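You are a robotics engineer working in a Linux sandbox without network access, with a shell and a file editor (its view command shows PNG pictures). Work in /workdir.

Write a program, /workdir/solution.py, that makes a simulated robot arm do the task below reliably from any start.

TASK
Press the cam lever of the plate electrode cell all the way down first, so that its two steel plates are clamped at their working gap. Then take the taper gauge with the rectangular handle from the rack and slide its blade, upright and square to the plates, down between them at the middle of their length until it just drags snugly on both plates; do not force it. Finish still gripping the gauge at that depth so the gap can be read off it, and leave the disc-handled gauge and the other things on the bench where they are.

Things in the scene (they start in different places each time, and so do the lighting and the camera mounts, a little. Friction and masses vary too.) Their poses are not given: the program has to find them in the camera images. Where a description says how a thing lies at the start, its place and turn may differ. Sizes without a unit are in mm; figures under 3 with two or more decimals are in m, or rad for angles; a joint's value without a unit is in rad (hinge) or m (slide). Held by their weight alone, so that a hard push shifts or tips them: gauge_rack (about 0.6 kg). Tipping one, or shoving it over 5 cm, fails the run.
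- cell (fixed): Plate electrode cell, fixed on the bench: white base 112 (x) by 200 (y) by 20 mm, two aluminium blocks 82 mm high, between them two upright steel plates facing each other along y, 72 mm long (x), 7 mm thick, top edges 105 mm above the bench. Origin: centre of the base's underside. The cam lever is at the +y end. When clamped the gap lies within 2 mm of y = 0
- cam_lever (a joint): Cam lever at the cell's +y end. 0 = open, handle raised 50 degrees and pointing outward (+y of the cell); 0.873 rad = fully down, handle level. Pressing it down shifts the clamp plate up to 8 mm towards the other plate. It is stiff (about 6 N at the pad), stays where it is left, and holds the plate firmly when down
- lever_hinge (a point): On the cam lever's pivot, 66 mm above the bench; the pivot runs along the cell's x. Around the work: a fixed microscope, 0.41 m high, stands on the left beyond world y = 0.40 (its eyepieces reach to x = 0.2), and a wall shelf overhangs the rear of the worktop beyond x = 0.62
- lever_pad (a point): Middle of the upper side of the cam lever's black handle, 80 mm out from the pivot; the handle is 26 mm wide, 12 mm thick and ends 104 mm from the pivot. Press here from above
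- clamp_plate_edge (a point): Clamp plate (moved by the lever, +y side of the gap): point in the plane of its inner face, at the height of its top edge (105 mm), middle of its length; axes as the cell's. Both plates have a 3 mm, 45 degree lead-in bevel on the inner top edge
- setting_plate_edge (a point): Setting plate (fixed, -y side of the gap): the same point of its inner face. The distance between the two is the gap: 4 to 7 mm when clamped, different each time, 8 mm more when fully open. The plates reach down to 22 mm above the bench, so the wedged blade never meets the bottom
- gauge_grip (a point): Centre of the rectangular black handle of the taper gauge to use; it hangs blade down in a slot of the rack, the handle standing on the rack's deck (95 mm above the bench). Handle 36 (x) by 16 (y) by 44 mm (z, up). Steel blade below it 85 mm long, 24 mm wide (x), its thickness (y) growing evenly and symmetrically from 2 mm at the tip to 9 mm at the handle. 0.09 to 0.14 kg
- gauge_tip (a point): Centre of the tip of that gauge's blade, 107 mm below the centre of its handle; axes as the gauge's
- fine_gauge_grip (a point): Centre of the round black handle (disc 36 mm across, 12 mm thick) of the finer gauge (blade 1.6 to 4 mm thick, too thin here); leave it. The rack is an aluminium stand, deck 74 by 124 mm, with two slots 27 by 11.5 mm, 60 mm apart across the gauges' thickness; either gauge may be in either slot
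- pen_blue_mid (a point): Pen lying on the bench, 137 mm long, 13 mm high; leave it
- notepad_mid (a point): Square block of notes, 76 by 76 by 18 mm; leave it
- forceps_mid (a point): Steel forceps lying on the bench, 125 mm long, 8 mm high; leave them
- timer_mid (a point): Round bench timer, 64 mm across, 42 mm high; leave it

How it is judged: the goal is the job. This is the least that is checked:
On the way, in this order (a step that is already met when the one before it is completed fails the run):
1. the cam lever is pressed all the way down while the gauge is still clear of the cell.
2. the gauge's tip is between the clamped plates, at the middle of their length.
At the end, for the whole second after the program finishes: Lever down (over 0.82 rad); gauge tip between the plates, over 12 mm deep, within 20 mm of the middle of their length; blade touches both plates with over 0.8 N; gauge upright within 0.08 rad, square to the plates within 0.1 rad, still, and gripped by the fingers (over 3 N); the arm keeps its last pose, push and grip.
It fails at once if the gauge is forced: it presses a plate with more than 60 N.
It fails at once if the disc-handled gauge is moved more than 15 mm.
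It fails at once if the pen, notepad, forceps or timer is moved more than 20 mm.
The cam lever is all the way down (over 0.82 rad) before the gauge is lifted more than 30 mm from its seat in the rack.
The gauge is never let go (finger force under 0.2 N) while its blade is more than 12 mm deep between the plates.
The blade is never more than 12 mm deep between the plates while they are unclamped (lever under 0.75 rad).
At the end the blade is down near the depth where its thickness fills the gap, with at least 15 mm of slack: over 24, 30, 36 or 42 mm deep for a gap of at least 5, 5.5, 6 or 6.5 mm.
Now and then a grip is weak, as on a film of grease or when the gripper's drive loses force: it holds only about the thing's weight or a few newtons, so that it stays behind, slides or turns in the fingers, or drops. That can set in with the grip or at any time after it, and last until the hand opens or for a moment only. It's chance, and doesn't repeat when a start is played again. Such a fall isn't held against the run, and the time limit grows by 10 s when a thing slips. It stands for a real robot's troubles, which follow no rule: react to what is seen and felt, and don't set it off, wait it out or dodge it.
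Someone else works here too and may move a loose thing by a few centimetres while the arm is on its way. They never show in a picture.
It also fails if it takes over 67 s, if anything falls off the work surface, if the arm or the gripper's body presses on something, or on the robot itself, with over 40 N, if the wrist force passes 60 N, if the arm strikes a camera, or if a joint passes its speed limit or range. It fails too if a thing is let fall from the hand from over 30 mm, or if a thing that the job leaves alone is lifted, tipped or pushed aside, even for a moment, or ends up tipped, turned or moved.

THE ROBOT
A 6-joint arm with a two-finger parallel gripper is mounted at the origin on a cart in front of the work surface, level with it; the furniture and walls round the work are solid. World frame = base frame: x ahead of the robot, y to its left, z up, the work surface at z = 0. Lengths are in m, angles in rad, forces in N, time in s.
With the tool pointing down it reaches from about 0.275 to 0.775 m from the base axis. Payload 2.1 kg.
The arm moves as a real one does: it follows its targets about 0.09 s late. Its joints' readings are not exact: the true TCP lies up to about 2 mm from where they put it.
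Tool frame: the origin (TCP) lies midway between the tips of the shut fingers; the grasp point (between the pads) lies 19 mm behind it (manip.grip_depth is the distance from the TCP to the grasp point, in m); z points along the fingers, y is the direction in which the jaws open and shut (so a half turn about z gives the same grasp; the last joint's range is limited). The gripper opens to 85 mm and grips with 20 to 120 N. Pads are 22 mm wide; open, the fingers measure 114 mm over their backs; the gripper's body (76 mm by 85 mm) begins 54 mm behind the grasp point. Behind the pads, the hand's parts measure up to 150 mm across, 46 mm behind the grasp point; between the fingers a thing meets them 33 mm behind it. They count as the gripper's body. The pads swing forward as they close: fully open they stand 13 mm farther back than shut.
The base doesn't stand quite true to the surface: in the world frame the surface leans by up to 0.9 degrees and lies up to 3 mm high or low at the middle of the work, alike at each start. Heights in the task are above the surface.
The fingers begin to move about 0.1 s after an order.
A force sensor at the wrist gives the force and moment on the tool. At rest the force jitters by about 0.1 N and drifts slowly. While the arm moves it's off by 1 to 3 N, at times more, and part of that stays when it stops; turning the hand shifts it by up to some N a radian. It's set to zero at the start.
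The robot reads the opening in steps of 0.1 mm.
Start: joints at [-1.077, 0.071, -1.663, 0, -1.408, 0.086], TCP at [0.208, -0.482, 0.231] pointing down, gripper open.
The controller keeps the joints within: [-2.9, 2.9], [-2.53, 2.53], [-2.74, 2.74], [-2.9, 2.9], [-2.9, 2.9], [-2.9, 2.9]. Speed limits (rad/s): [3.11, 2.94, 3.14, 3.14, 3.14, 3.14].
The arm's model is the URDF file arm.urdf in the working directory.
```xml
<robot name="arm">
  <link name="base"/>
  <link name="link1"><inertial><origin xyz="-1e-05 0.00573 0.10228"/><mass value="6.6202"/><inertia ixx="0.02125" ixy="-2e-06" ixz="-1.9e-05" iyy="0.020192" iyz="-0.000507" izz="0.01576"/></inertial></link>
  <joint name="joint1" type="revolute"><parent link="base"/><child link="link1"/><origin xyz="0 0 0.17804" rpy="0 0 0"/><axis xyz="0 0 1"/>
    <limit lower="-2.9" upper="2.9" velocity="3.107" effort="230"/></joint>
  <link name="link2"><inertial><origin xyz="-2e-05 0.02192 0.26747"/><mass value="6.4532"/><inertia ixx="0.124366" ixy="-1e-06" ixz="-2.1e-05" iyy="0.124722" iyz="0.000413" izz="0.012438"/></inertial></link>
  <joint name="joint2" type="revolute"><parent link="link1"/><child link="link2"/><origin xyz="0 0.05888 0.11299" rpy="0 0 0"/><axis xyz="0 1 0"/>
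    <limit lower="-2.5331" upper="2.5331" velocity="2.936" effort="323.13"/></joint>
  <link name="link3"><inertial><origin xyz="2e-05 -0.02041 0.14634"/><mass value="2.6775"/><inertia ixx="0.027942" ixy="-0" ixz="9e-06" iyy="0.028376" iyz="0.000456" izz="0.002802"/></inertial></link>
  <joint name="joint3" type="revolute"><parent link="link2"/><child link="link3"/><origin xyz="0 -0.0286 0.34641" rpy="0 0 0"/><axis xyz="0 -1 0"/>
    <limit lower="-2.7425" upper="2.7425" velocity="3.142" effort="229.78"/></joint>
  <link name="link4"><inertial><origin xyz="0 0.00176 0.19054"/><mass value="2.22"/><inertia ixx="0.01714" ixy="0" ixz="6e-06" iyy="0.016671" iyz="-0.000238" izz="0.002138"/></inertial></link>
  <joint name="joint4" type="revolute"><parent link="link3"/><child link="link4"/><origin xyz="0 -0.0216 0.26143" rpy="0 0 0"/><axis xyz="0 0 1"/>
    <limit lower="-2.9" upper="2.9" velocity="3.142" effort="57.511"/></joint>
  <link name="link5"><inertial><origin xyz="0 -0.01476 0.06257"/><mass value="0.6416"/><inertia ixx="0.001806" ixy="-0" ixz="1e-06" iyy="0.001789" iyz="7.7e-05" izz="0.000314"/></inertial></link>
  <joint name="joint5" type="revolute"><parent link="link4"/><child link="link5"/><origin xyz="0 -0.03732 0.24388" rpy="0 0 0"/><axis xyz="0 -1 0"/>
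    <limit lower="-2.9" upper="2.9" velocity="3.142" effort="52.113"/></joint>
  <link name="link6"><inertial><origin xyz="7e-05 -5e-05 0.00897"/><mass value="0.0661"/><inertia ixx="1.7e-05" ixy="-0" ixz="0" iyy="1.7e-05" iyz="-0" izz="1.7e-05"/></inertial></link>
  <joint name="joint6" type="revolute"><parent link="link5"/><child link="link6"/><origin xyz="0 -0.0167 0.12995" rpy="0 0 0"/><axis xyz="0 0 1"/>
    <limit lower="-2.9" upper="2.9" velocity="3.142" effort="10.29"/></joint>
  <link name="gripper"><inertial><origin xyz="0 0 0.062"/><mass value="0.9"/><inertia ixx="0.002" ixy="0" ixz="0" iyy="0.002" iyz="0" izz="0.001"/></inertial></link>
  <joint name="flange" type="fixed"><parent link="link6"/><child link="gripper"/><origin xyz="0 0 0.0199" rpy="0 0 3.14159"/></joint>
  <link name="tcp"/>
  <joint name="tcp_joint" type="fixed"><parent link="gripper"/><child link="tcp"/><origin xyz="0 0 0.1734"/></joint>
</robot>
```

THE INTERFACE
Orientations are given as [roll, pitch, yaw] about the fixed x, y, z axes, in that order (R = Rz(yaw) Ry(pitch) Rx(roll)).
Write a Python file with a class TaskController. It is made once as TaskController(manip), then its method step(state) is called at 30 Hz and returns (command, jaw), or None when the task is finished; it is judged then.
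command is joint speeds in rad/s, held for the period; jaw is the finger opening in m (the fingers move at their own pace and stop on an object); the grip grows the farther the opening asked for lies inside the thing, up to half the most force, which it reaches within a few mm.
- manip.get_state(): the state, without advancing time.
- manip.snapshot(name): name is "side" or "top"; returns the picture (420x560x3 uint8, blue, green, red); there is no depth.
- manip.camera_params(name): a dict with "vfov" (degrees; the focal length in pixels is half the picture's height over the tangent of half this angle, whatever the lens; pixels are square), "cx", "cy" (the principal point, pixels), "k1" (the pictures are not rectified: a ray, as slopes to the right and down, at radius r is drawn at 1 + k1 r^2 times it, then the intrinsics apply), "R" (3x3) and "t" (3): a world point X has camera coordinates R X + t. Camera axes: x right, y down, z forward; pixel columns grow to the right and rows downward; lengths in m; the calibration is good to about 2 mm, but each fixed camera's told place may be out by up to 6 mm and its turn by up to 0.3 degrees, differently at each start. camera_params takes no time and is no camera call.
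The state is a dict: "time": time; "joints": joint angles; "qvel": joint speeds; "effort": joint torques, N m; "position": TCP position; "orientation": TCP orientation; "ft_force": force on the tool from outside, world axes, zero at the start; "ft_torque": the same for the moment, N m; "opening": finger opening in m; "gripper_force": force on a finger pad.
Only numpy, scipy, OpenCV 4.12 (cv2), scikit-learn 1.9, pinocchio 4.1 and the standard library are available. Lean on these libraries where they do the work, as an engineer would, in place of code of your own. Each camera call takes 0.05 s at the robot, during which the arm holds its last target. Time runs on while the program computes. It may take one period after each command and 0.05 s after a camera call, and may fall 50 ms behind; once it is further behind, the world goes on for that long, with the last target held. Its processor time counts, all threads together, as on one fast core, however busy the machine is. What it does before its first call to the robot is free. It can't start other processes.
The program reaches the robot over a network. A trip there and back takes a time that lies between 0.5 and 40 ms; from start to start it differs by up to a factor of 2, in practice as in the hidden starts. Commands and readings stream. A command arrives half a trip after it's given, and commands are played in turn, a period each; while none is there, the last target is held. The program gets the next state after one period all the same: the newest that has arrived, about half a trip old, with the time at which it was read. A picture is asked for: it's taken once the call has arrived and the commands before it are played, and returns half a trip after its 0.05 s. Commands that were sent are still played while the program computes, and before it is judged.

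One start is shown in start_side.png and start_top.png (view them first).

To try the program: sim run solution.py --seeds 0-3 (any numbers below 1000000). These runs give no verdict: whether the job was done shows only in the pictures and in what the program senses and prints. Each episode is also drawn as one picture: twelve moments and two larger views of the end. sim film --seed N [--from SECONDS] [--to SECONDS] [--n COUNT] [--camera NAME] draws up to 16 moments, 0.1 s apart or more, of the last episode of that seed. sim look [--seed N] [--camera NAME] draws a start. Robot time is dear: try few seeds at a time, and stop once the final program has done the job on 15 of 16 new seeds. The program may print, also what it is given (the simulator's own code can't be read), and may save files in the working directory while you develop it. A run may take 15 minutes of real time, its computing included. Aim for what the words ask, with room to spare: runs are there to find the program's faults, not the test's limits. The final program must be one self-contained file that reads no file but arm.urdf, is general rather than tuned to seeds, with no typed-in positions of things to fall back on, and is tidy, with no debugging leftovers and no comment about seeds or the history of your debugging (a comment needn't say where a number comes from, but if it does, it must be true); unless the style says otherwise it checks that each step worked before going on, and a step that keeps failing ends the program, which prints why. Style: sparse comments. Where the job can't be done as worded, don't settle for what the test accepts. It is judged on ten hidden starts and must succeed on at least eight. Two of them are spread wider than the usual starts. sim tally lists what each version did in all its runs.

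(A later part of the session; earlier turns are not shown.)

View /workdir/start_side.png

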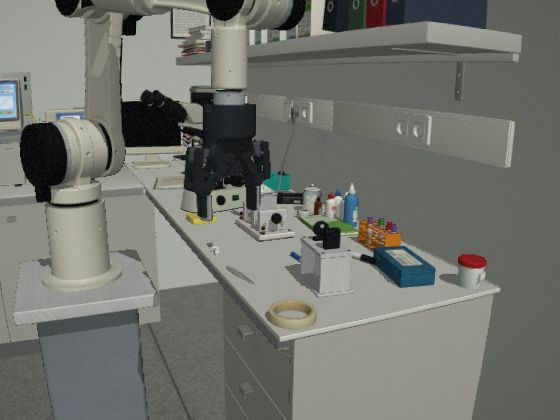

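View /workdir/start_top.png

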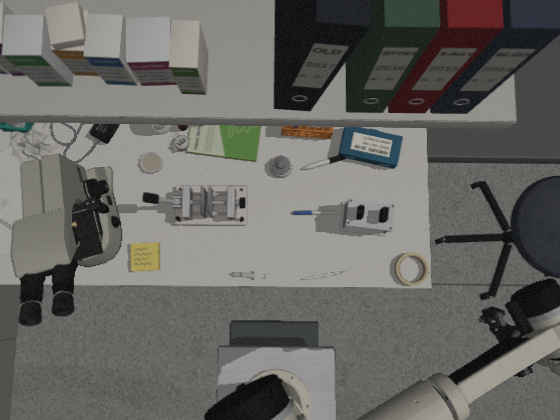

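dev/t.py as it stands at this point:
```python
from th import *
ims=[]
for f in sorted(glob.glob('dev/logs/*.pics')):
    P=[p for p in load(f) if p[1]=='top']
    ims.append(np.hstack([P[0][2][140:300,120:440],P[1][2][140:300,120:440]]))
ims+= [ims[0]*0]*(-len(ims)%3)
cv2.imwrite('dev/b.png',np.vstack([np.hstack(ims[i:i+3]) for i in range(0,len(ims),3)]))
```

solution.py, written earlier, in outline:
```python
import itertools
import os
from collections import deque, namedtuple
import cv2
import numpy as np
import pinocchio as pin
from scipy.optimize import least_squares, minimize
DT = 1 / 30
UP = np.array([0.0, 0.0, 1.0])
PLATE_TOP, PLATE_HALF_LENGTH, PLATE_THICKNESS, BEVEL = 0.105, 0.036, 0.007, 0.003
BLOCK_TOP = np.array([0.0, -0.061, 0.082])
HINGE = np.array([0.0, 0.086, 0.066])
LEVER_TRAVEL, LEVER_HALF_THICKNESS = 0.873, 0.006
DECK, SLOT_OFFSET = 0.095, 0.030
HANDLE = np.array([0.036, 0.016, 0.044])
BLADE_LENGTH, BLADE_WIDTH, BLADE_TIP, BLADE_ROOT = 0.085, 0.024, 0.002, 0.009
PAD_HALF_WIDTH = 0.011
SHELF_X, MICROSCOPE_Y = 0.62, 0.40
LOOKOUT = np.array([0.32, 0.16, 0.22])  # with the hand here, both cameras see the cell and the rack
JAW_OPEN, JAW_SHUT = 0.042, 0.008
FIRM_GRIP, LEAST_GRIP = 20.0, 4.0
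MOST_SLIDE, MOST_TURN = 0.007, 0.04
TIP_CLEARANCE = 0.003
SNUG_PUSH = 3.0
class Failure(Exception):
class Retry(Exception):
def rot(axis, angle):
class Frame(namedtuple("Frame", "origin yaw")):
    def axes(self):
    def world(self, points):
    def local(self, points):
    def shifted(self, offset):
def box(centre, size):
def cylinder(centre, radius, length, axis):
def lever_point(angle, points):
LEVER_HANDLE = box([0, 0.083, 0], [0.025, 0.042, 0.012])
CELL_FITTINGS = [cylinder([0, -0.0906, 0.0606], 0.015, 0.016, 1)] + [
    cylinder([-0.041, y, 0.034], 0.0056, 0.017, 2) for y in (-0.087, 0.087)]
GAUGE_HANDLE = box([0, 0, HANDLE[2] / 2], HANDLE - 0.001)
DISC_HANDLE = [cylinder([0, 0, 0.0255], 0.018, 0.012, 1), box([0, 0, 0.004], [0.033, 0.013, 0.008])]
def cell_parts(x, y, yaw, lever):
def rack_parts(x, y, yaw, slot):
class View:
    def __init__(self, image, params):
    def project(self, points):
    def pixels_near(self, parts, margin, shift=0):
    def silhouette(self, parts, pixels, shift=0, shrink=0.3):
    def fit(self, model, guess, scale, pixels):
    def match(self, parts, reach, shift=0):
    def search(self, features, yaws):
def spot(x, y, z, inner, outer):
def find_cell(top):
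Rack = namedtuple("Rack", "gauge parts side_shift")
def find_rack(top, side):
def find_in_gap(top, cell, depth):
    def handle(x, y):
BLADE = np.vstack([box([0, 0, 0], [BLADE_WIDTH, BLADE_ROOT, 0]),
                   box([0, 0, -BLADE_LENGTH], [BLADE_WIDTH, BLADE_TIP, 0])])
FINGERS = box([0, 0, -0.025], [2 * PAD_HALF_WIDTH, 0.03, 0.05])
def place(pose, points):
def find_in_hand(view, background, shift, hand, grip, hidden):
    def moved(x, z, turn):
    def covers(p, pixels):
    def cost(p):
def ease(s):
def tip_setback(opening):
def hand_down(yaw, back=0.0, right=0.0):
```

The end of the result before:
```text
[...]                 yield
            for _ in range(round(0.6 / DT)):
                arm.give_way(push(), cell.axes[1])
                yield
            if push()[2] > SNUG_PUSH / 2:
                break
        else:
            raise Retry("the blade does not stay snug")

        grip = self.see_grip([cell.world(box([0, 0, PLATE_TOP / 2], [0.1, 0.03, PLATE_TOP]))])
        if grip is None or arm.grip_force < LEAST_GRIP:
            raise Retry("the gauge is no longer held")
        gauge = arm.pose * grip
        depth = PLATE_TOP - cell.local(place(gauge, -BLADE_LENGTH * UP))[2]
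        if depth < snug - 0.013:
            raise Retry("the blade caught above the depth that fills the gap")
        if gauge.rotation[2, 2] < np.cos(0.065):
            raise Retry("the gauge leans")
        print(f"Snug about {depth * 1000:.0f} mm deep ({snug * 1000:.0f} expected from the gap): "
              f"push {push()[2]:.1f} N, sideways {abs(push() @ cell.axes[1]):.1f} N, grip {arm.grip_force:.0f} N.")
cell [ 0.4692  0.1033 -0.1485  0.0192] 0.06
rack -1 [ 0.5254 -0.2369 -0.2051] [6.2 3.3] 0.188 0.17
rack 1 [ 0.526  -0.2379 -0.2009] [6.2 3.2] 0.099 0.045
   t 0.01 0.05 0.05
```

```bash
cd /workdir; cat > dev/t.py <<'E'
import sys;sys.path.insert(0,'.')
from solution import *
worst=0
for name,xs,ys,zs in(('rack',(.38,.6),(-.42,-.12),(.1,.26)),('lever',(.36,.63),(.2,.39),(.07,.18)),('cell',(.4,.58),(.02,.22),(.09,.26))):
  for x,y,z,yaw in itertools.product(xs,ys,zs,(-.55,.55)):
    a=Arm();a.sense(dict(time=0,opening=.08,gripper_force=0,position=[.208,-.482,.231],ft_force=[0,0,0],orientation=[np.pi,0,-1.164],joints=[-1.077,.071,-1.663,0,-1.408,.086]))
    p=np.array([x,y,z]);l=leans_for((p,yaw))
    for _ in a.move(p,rotation=hand_down(yaw,*l)):worst=max(worst,np.abs(a.command()[0]).max())
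    e=np.linalg.norm(a.data.oMf[a.tcp].translation-p)
    if z==zs[1]:print(name,x,y,yaw,l.round(2),a.q.round(2),round(e,4))
print(worst)
E
python3 dev/t.py; sim run solution.py --seeds 100-107
```

```text
rack 0.38 -0.42 -0.55 [0. 0.] [-0.76  0.18 -1.49 -0.   -1.47 -0.21] 0.0
rack 0.38 -0.42 0.55 [0. 0.] [-0.76  0.18 -1.49 -0.   -1.47 -1.31] 0.0
rack 0.38 -0.12 -0.55 [0. 0.] [-0.19 -0.32 -1.96 -0.   -1.5   0.36] 0.0
rack 0.38 -0.12 0.55 [0. 0.] [-0.19 -0.32 -1.96 -0.   -1.5  -0.74] 0.0
rack 0.6 -0.42 -0.55 [0.44 0.  ] [-0.55  0.27 -1.44 -0.   -0.99  0.  ] 0.0
rack 0.6 -0.42 0.55 [0.5 0. ] [-0.76  0.55 -1.06  0.49 -1.42 -1.36] 0.0
rack 0.6 -0.12 -0.55 [0.24 0.  ] [-0.06  0.11 -1.6  -0.12 -1.23  0.51] 0.0
rack 0.6 -0.12 0.55 [0.32 0.  ] [-0.24  0.11 -1.57  0.24 -1.24 -0.85] 0.0
lever 0.36 0.2 -0.55 [0. 0.] [ 0.62 -0.23 -2.05 -0.   -1.32  1.17] 0.0
lever 0.36 0.2 0.55 [0. 0.] [ 0.62 -0.23 -2.05 -0.   -1.32  0.07] 0.0
seed 100: ran (39.05 s, 0.36 s of it while the program computed)
  peaks (forces smoothed over 0.04 s; joint_speed as a share of its limit): {'wrist_N': 21.41, 'joint_speed': 0.49}
  printed:
    Snug about 52 mm deep (57 expected from the gap): push 5.0 N, sideways 0.2 N, grip 59 N.
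seed 101: ran (37.04 s, 0.32 s of it while the program computed)
  peaks (forces smoothed over 0.04 s; joint_speed as a share of its limit): {'wrist_N': 20.39, 'joint_speed': 0.5}
  printed:
    Snug about 31 mm deep (36 expected from the gap): push 3.7 N, sideways 0.4 N, grip 26 N.
seed 102: ran (36.06 s, 0.33 s of it while the program computed)
  peaks (forces smoothed over 0.04 s; joint_speed as a share of its limit): {'wrist_N': 21.63, 'joint_speed': 0.57}
  printed:
    Snug about 49 mm deep (55 expected from the gap): push 5.1 N, sideways 0.3 N, grip 65 N.
seed 103: ran (36.2 s, 0.32 s of it while the program computed)
  peaks (forces smoothed over 0.04 s; joint_speed as a share of its limit): {'wrist_N': 22.86, 'joint_speed': 0.52}
  printed:
    Snug about 30 mm deep (33 expected from the gap): push 4.5 N, sideways 0.1 N, grip 59 N.
seed 104: ran (37.43 s, 0.35 s of it while the program computed)
  peaks (forces smoothed over 0.04 s; joint_speed as a share of its limit): {'wrist_N': 19.76, 'joint_speed': 0.61}
  printed:
    Snug about 37 mm deep (40 expected from the gap): push 4.5 N, sideways 0.0 N, grip 59 N.
seed 105: ran (47.93 s, 0.4 s of it while the program computed)
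  peaks (forces smoothed over 0.04 s; joint_speed as a share of its limit): {'wrist_N': 22.99, 'joint_speed': 0.48}
  printed:
    25.9 s: the gauge stayed behind
    34.8 s: the grip is weak; gripping again
    Snug about 53 mm deep (59 expected from the gap): push 4.8 N, sideways 0.1 N, grip 64 N.
seed 106: ran (38.88 s, 0.27 s of it while the program computed)
  peaks (forces smoothed over 0.04 s; joint_speed as a share of its limit): {'wrist_N': 19.78, 'joint_speed': 0.49}
  printed:
    Snug about 61 mm deep (62 expected from the gap): push 5.1 N, sideways 1.8 N, grip 59 N.
seed 107: ran (39.2 s, 0.28 s of it while the program computed)
  peaks (forces smoothed over 0.04 s; joint_speed as a share of its limit): {'wrist_N': 22.83, 'joint_speed': 0.52}
  printed:
    Snug about 56 mm deep (63 expected from the gap): push 4.8 N, sideways 0.1 N, grip 59 N.
seed 100 drawn, picture: /workdir/pics/film_49_100.png
seed 101 drawn, picture: /workdir/pics/film_49_101.png
seed 102 drawn, picture: /workdir/pics/film_49_102.png
seed 103 drawn, picture: /workdir/pics/film_49_103.png
seed 104 drawn, picture: /workdir/pics/film_49_104.png
seed 105 drawn, picture: /workdir/pics/film_49_105.png
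seed 106 drawn, picture: /workdir/pics/film_49_106.png
seed 107 drawn, picture: /workdir/pics/film_49_107.png
8 run
Traceback (most recent call last):
  File "/workdir/dev/t.py", line 7, in <module>
    p=np.array([x,y,z]);l=leans_for((p,yaw))
                          ~~~~~~~~~^^^^^^^^^
  File "/workdir/solution.py", line 306, in leans_for
    raise Failure("no room for the wrist beside the shelf or the microscope")
solution.Failure: no room for the wrist beside the shelf or the microscope
```

```bash
cd /workdir; cat > dev/t.py <<'E'
import sys;sys.path.insert(0,'.')
from solution import *
for x,y,yaw in itertools.product((.42,.58),(.03,.21),(-.5,0,.5)):
    c=Frame(np.array([x,y,0]),yaw);pad=lambda a:c.world(lever_point(a,[0,.08,.006]))
    a=Arm();a.sense(dict(time=0,opening=.08,gripper_force=0,position=[.208,-.482,.231],ft_force=[0,0,0],orientation=[np.pi,0,-1.164],joints=[-1.077,.071,-1.663,0,-1.408,.086]))
    try:l=leans_for((pad(0),yaw),(pad(.873),yaw))
    except Failure:print(x,y,yaw,'none');continue
    for _ in a.move(pad(.873),rotation=hand_down(yaw,*l)):a.command()
    print(x,y,yaw,l.round(2),a.q.round(2),leans_for((c.origin,yaw)))
import cv2
cv2.imwrite('dev/b.png',np.hstack([cv2.resize(cv2.imread('pics/film_49_%d.png'%s)[820:1000,830:1010],None,fx=3.5,fy=3.5,interpolation=cv2.INTER_CUBIC) for s in(101,102,105)]))
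E
python3 dev/t.py
```

View /workdir/dev/b.png

View /workdir/pics/film_49_105.png

```text
0.42 0.03 -0.5 [0. 0.] [ 0.42  0.23 -1.82 -0.   -1.09  0.92] [0. 0.]
0.42 0.03 0 [0. 0.] [ 0.53  0.05 -2.02 -0.   -1.07  0.53] [0. 0.]
0.42 0.03 0.5 [0. 0.] [ 0.6  -0.19 -2.25 -0.   -1.09  0.1 ] [0. 0.]
0.42 0.21 -0.5 [0.   0.44] [ 0.58  0.18 -1.91  0.32 -0.68  0.87] [0. 0.]
0.42 0.21 0 [0.   0.44] [ 0.6   0.15 -1.93  0.48 -0.86  0.32] [0. 0.]
0.42 0.21 0.5 [0.   0.42] [ 0.62  0.11 -1.97  0.48 -1.06 -0.12] [0. 0.]
0.58 0.03 -0.5 [0.44 0.02] [ 0.48  0.42 -1.7  -0.49 -0.81  1.29] [0.14 0.  ]
0.58 0.03 0 [0.14 0.  ] [ 0.43  0.34 -1.7  -0.07 -0.97  0.47] [0.12 0.  ]
0.58 0.03 0.5 [0. 0.] [ 0.42  0.23 -1.82 -0.   -1.09 -0.08] [0.14 0.  ]
0.58 0.21 -0.5 none
0.58 0.21 0 [0.14 0.46] [ 0.48  0.42 -1.61  0.47 -0.81  0.24] [0.14 0.  ]
0.58 0.21 0.5 [0.14 0.38] [ 0.49  0.36 -1.67  0.45 -1.01 -0.21] [0.16 0.  ]
```

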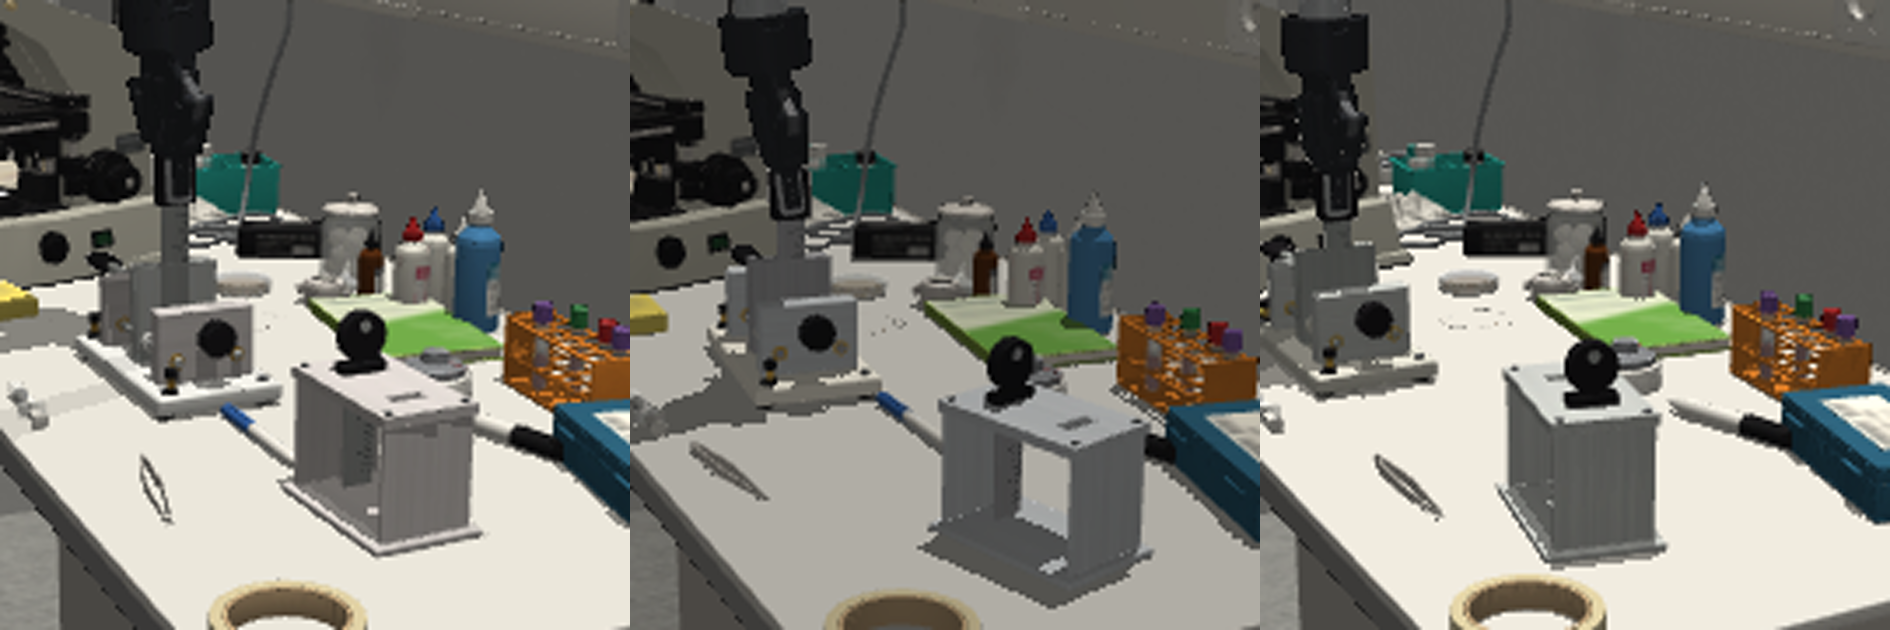

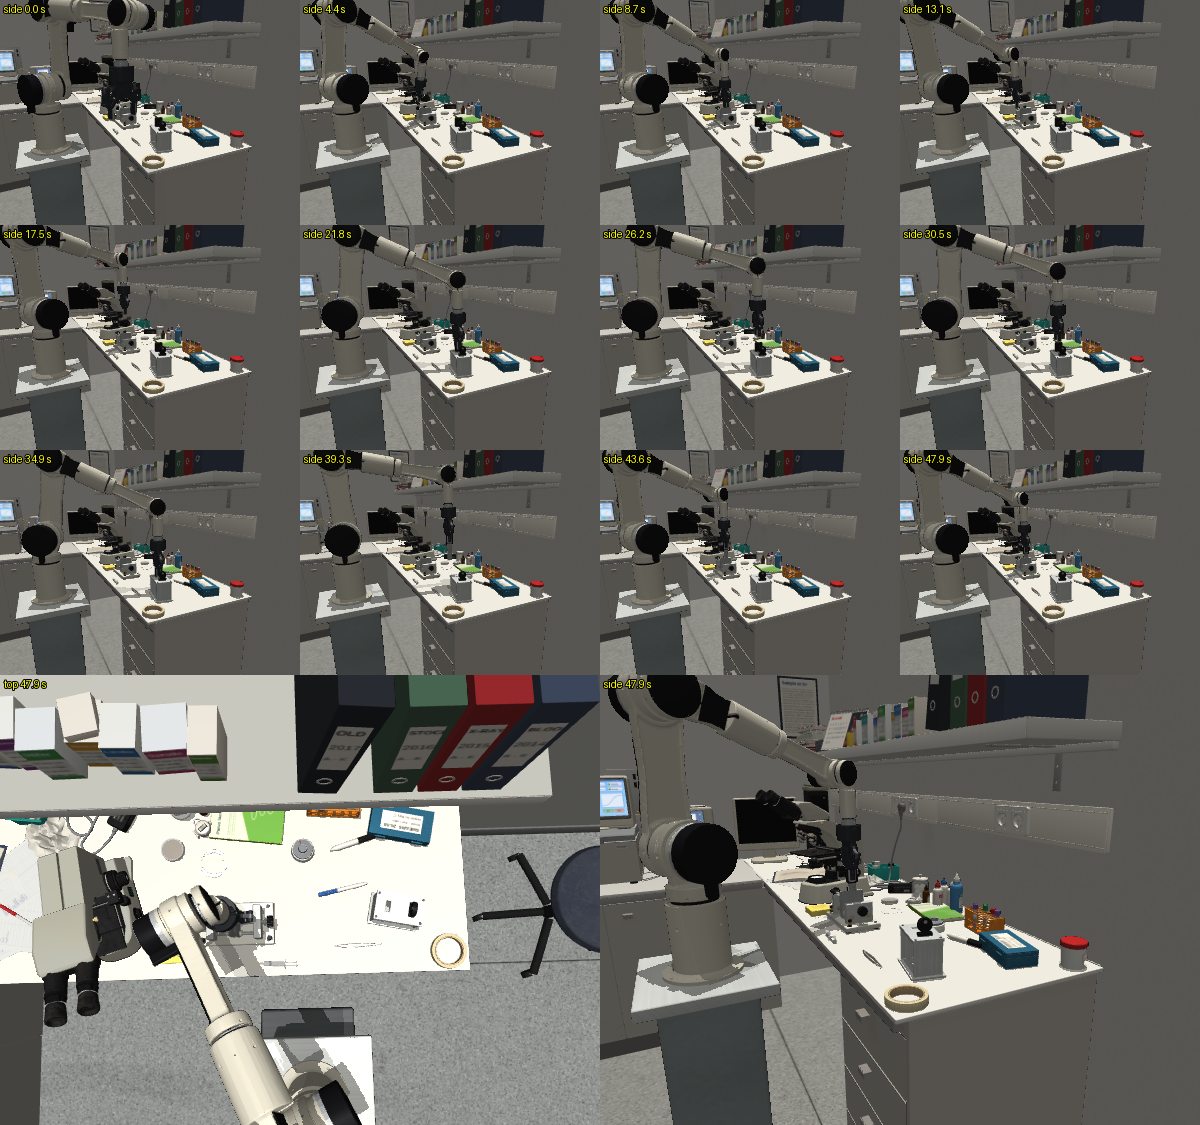

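```bash
cd /workdir; sim film --seed 101 --from 30.5 --to 37 --n 4 --camera side; ls -t pics | head -1; python3 -c "
import cv2,glob,os
f=max(glob.glob('pics/*'),key=os.path.getmtime);a=cv2.imread(f);print(a.shape)"
```

```bash
cd /workdir; sim run solution.py --seeds 108-115
```

```text
picture: /workdir/pics/part_0_101.png
part_0_101.png
(900, 1200, 3)
```

```text
seed 108: ran (39.33 s, 0.33 s of it while the program computed)
  peaks (forces smoothed over 0.04 s; joint_speed as a share of its limit): {'wrist_N': 19.7, 'joint_speed': 0.49}
  printed:
    Snug about 63 mm deep (62 expected from the gap): push 4.8 N, sideways 0.9 N, grip 59 N.
seed 109: ran (37.43 s, 0.35 s of it while the program computed)
  peaks (forces smoothed over 0.04 s; joint_speed as a share of its limit): {'wrist_N': 21.4, 'joint_speed': 0.57}
  printed:
    Snug about 35 mm deep (43 expected from the gap): push 5.2 N, sideways 0.1 N, grip 59 N.
seed 110: ran (39.35 s, 0.29 s of it while the program computed)
  peaks (forces smoothed over 0.04 s; joint_speed as a share of its limit): {'wrist_N': 23.01, 'joint_speed': 0.47}
  printed:
    Snug about 35 mm deep (34 expected from the gap): push 4.8 N, sideways 0.3 N, grip 59 N.
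seed 111: ran (36.38 s, 0.31 s of it while the program computed)
  peaks (forces smoothed over 0.04 s; joint_speed as a share of its limit): {'wrist_N': 19.76, 'joint_speed': 0.5}
  printed:
    Snug about 38 mm deep (41 expected from the gap): push 5.2 N, sideways 0.4 N, grip 64 N.
seed 112: ran (36.6 s, 0.17 s of it while the program computed)
  peaks (forces smoothed over 0.04 s; joint_speed as a share of its limit): {'wrist_N': 20.25, 'joint_speed': 0.67}
  printed:
    Snug about 48 mm deep (53 expected from the gap): push 4.6 N, sideways 0.4 N, grip 59 N.
seed 113: ran (36.76 s, 0.37 s of it while the program computed)
  peaks (forces smoothed over 0.04 s; joint_speed as a share of its limit): {'wrist_N': 20.35, 'joint_speed': 0.5}
  printed:
    30.2 s: the grip gave way on the way down
    Snug about 29 mm deep (33 expected from the gap): push 4.9 N, sideways 0.1 N, grip 64 N.
seed 114: ran (40.91 s, 0.24 s of it while the program computed)
  peaks (forces smoothed over 0.04 s; joint_speed as a share of its limit): {'wrist_N': 22.04, 'joint_speed': 0.51}
  printed:
    27.5 s: the grip is weak; gripping again
    Snug about 62 mm deep (63 expected from the gap): push 5.1 N, sideways 0.3 N, grip 59 N.
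seed 115: ran (38.9 s, 0.28 s of it while the program computed)
  peaks (forces smoothed over 0.04 s; joint_speed as a share of its limit): {'wrist_N': 20.65, 'joint_speed': 0.48}
  printed:
    Snug about 59 mm deep (63 expected from the gap): push 5.4 N, sideways 0.0 N, grip 59 N.
seed 108 drawn, picture: /workdir/pics/film_57_108.png
seed 109 drawn, picture: /workdir/pics/film_57_109.png
seed 110 drawn, picture: /workdir/pics/film_57_110.png
seed 111 drawn, picture: /workdir/pics/film_57_111.png
seed 112 drawn, picture: /workdir/pics/film_57_112.png
seed 113 drawn, picture: /workdir/pics/film_57_113.png
seed 114 drawn, picture: /workdir/pics/film_57_114.png
seed 115 drawn, picture: /workdir/pics/film_57_115.png
8 run
```

```bash
cd /workdir; python3 -c "
import cv2,numpy as np
a=cv2.imread('pics/part_0_101.png')
T=[cv2.resize(a[y+150:y+280,x+230:x+340],None,fx=4.3,fy=4.3,interpolation=cv2.INTER_CUBIC) for y in(0,450) for x in(0,600)]
cv2.imwrite('dev/a.png',np.hstack(T))
T=[cv2.resize(cv2.imread(f)[810:990,820:1010],None,fx=2.5,fy=2.5,interpolation=cv2.INTER_CUBIC) for f in ['pics/film_49_%d.png'%s for s in range(100,108)]+['pics/film_57_%d.png'%s for s in range(108,116)]]
cv2.imwrite('dev/b.png',np.vstack([np.hstack(T[i:i+4]) for i in range(0,16,4)]))
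"; sim tally; grep -n "DBG\|mark\|dbg\|seed" solution.py
```

View /workdir/dev/a.png

View /workdir/dev/b.png

```text
version 1, dev/cap.py: 12 runs, on seeds 0-11; peak wrist force 0 N, highest fall 0 mm, largest shift of a thing to be left alone 0 mm
version 2, dbg.py: 2 runs, on seeds 1-2; peak wrist force 27 N, highest fall 0 mm, largest shift of a thing to be left alone 0 mm
version 3, dbg.py: 7 runs, on seeds 1-7; peak wrist force 22 N, highest fall 0 mm, largest shift of a thing to be left alone 1 mm
version 4, dbg.py: 8 runs, on seeds 8-15; peak wrist force 22 N, highest fall 0 mm, largest shift of a thing to be left alone 0 mm
version 5, dbg.py: 5 runs, on seeds 1-5; peak wrist force 22 N, highest fall 104 mm, largest shift of a thing to be left alone 3 mm
version 6, dbg.py: 5 runs, on seeds 1-5; peak wrist force 22 N, highest fall 24 mm, largest shift of a thing to be left alone 1 mm
version 7, dbg.py: 2 runs, on seeds 1-2; peak wrist force 22 N, highest fall 0 mm, largest shift of a thing to be left alone 0 mm
version 8, solution.py as it stands: 16 runs, on seeds 100-115; peak wrist force 23 N, highest fall 0 mm, largest shift of a thing to be left alone 1 mm
```

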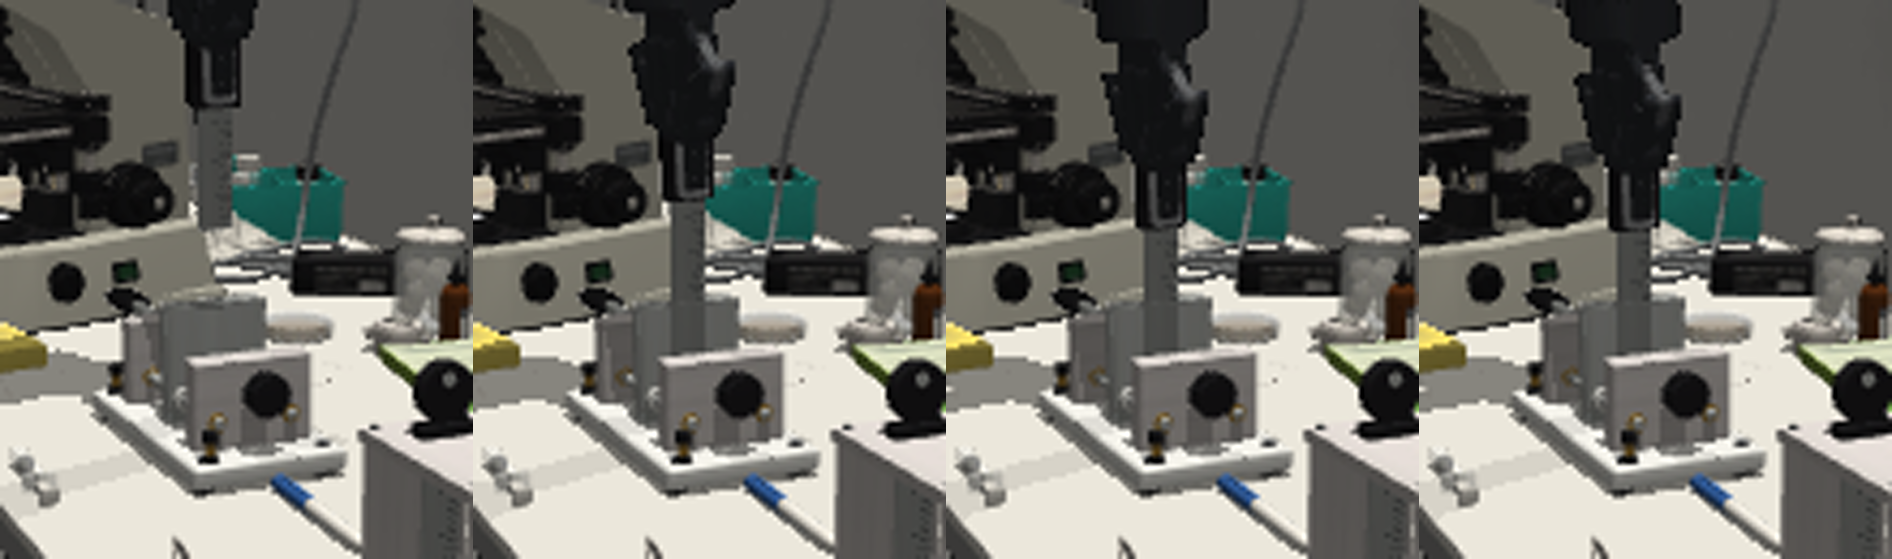

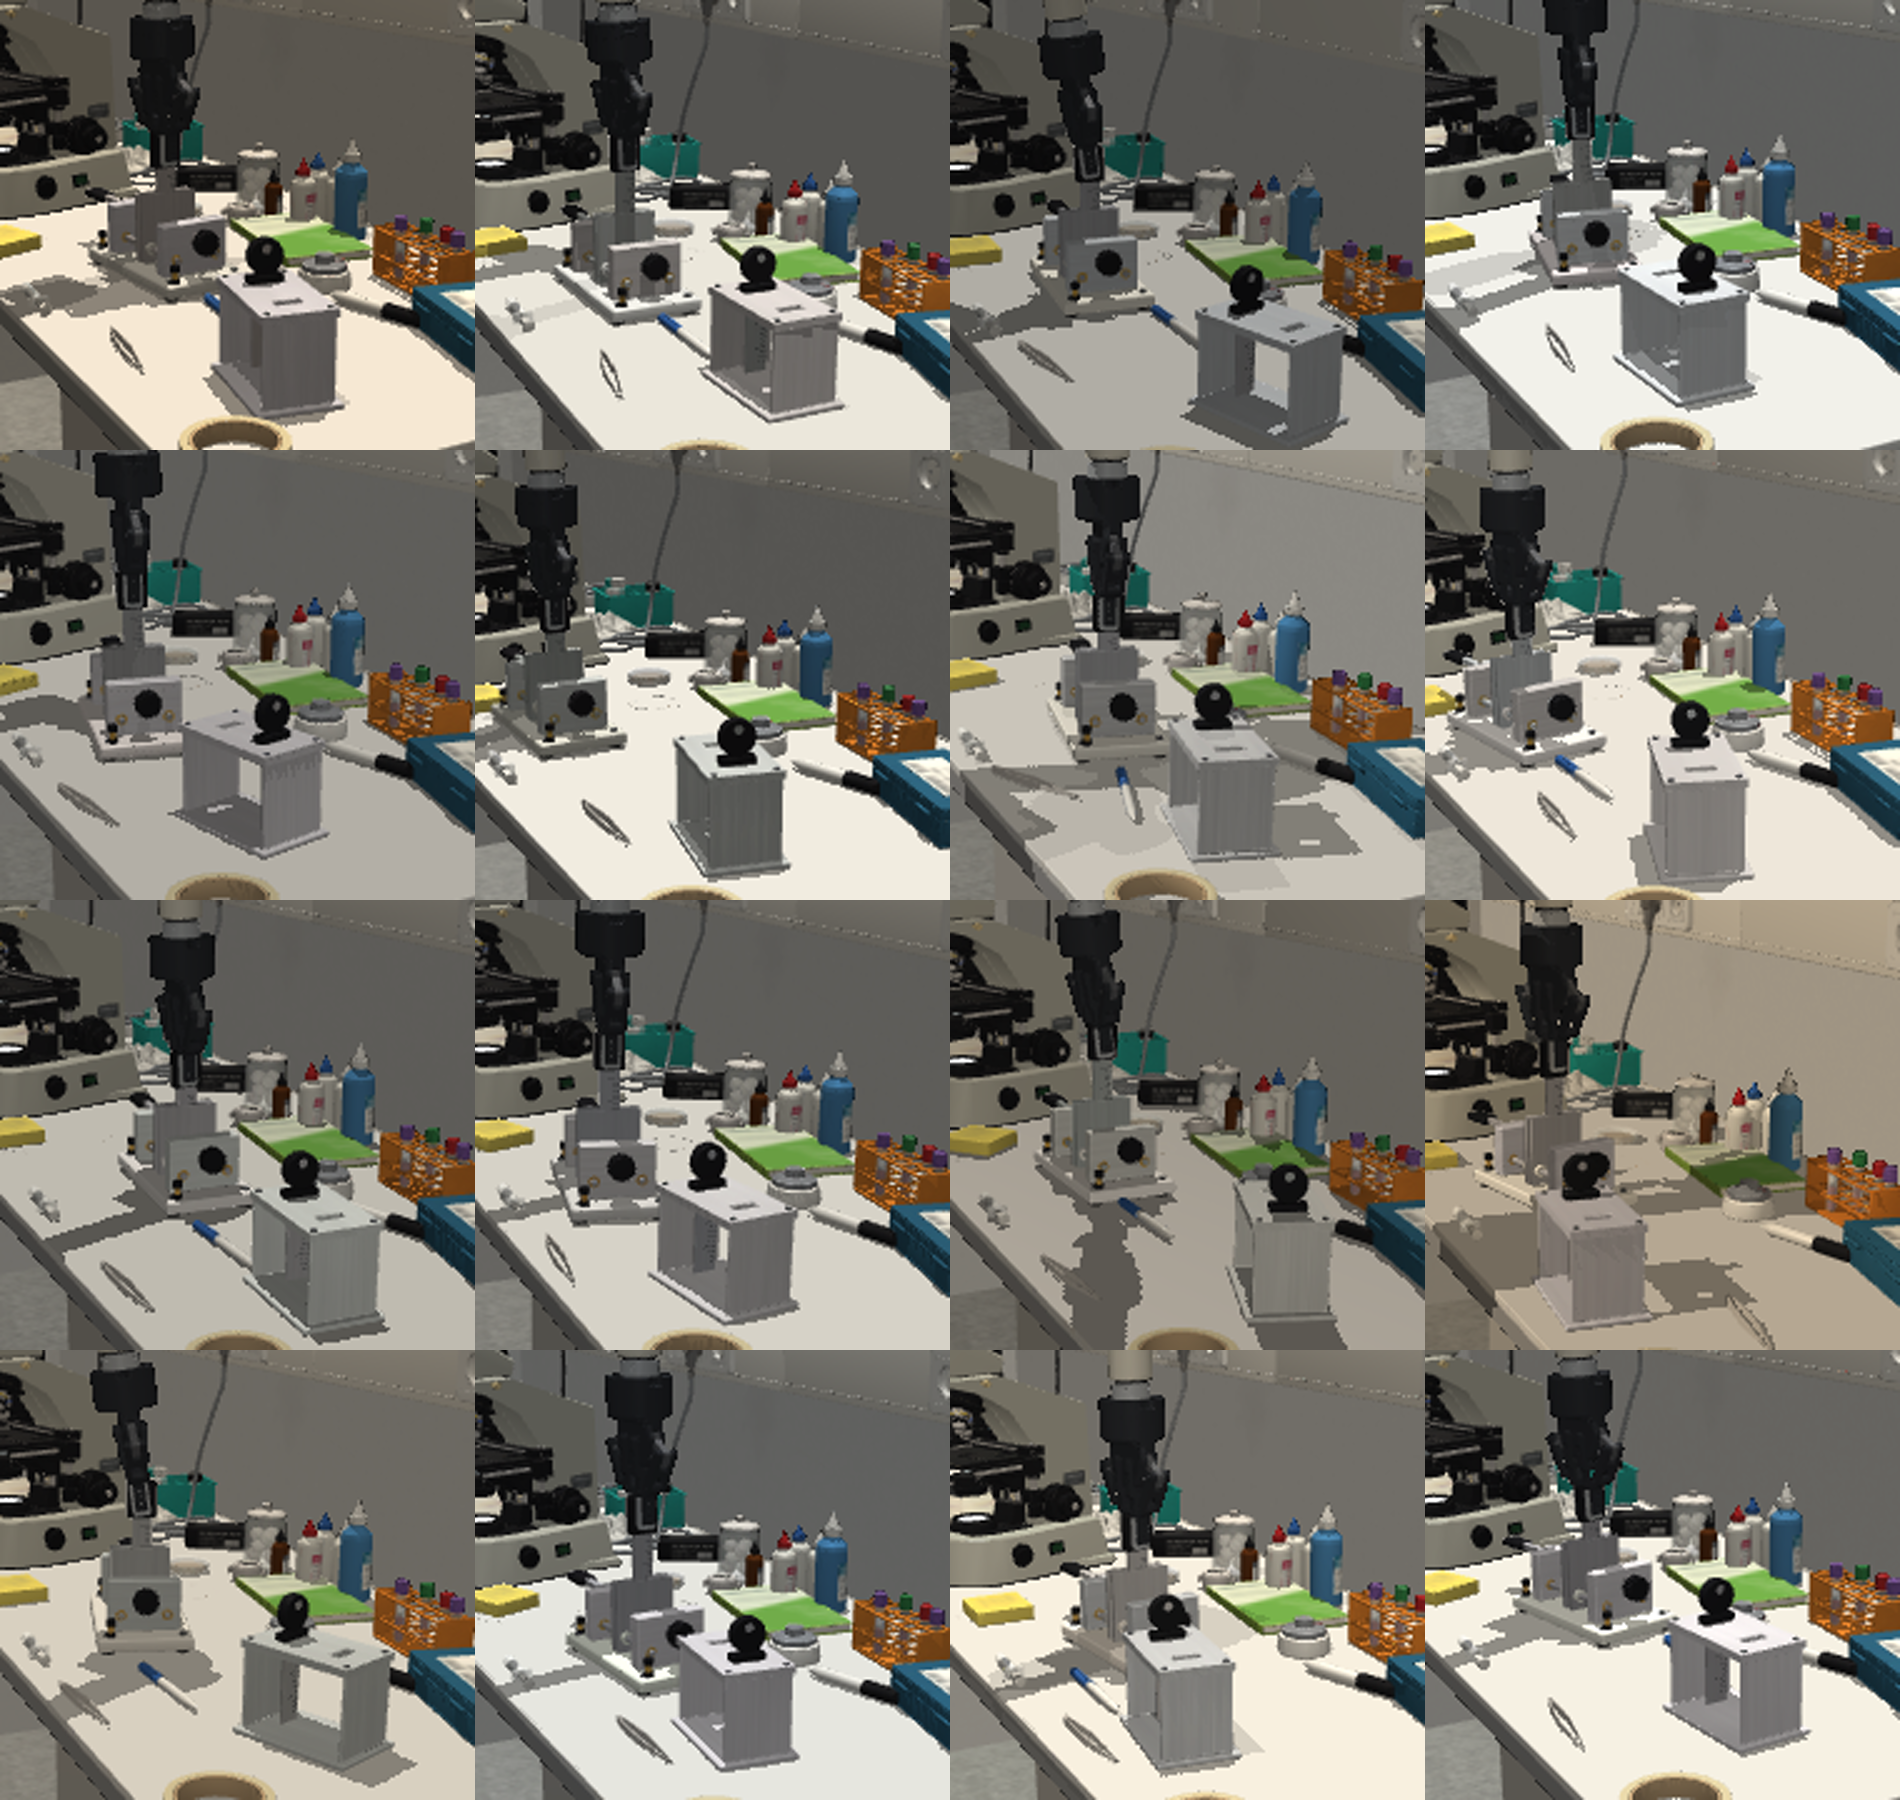

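```bash
cd /workdir; rm -f dbg.py; rm -rf __pycache__; sim tally | tail -1; ls
```

```text
version 8, solution.py as it stands: 16 runs, on seeds 100-115; peak wrist force 23 N, highest fall 0 mm, largest shift of a thing to be left alone 1 mm
arm.urdf
dev
pics
solution.py
start_side.png
start_top.png
```

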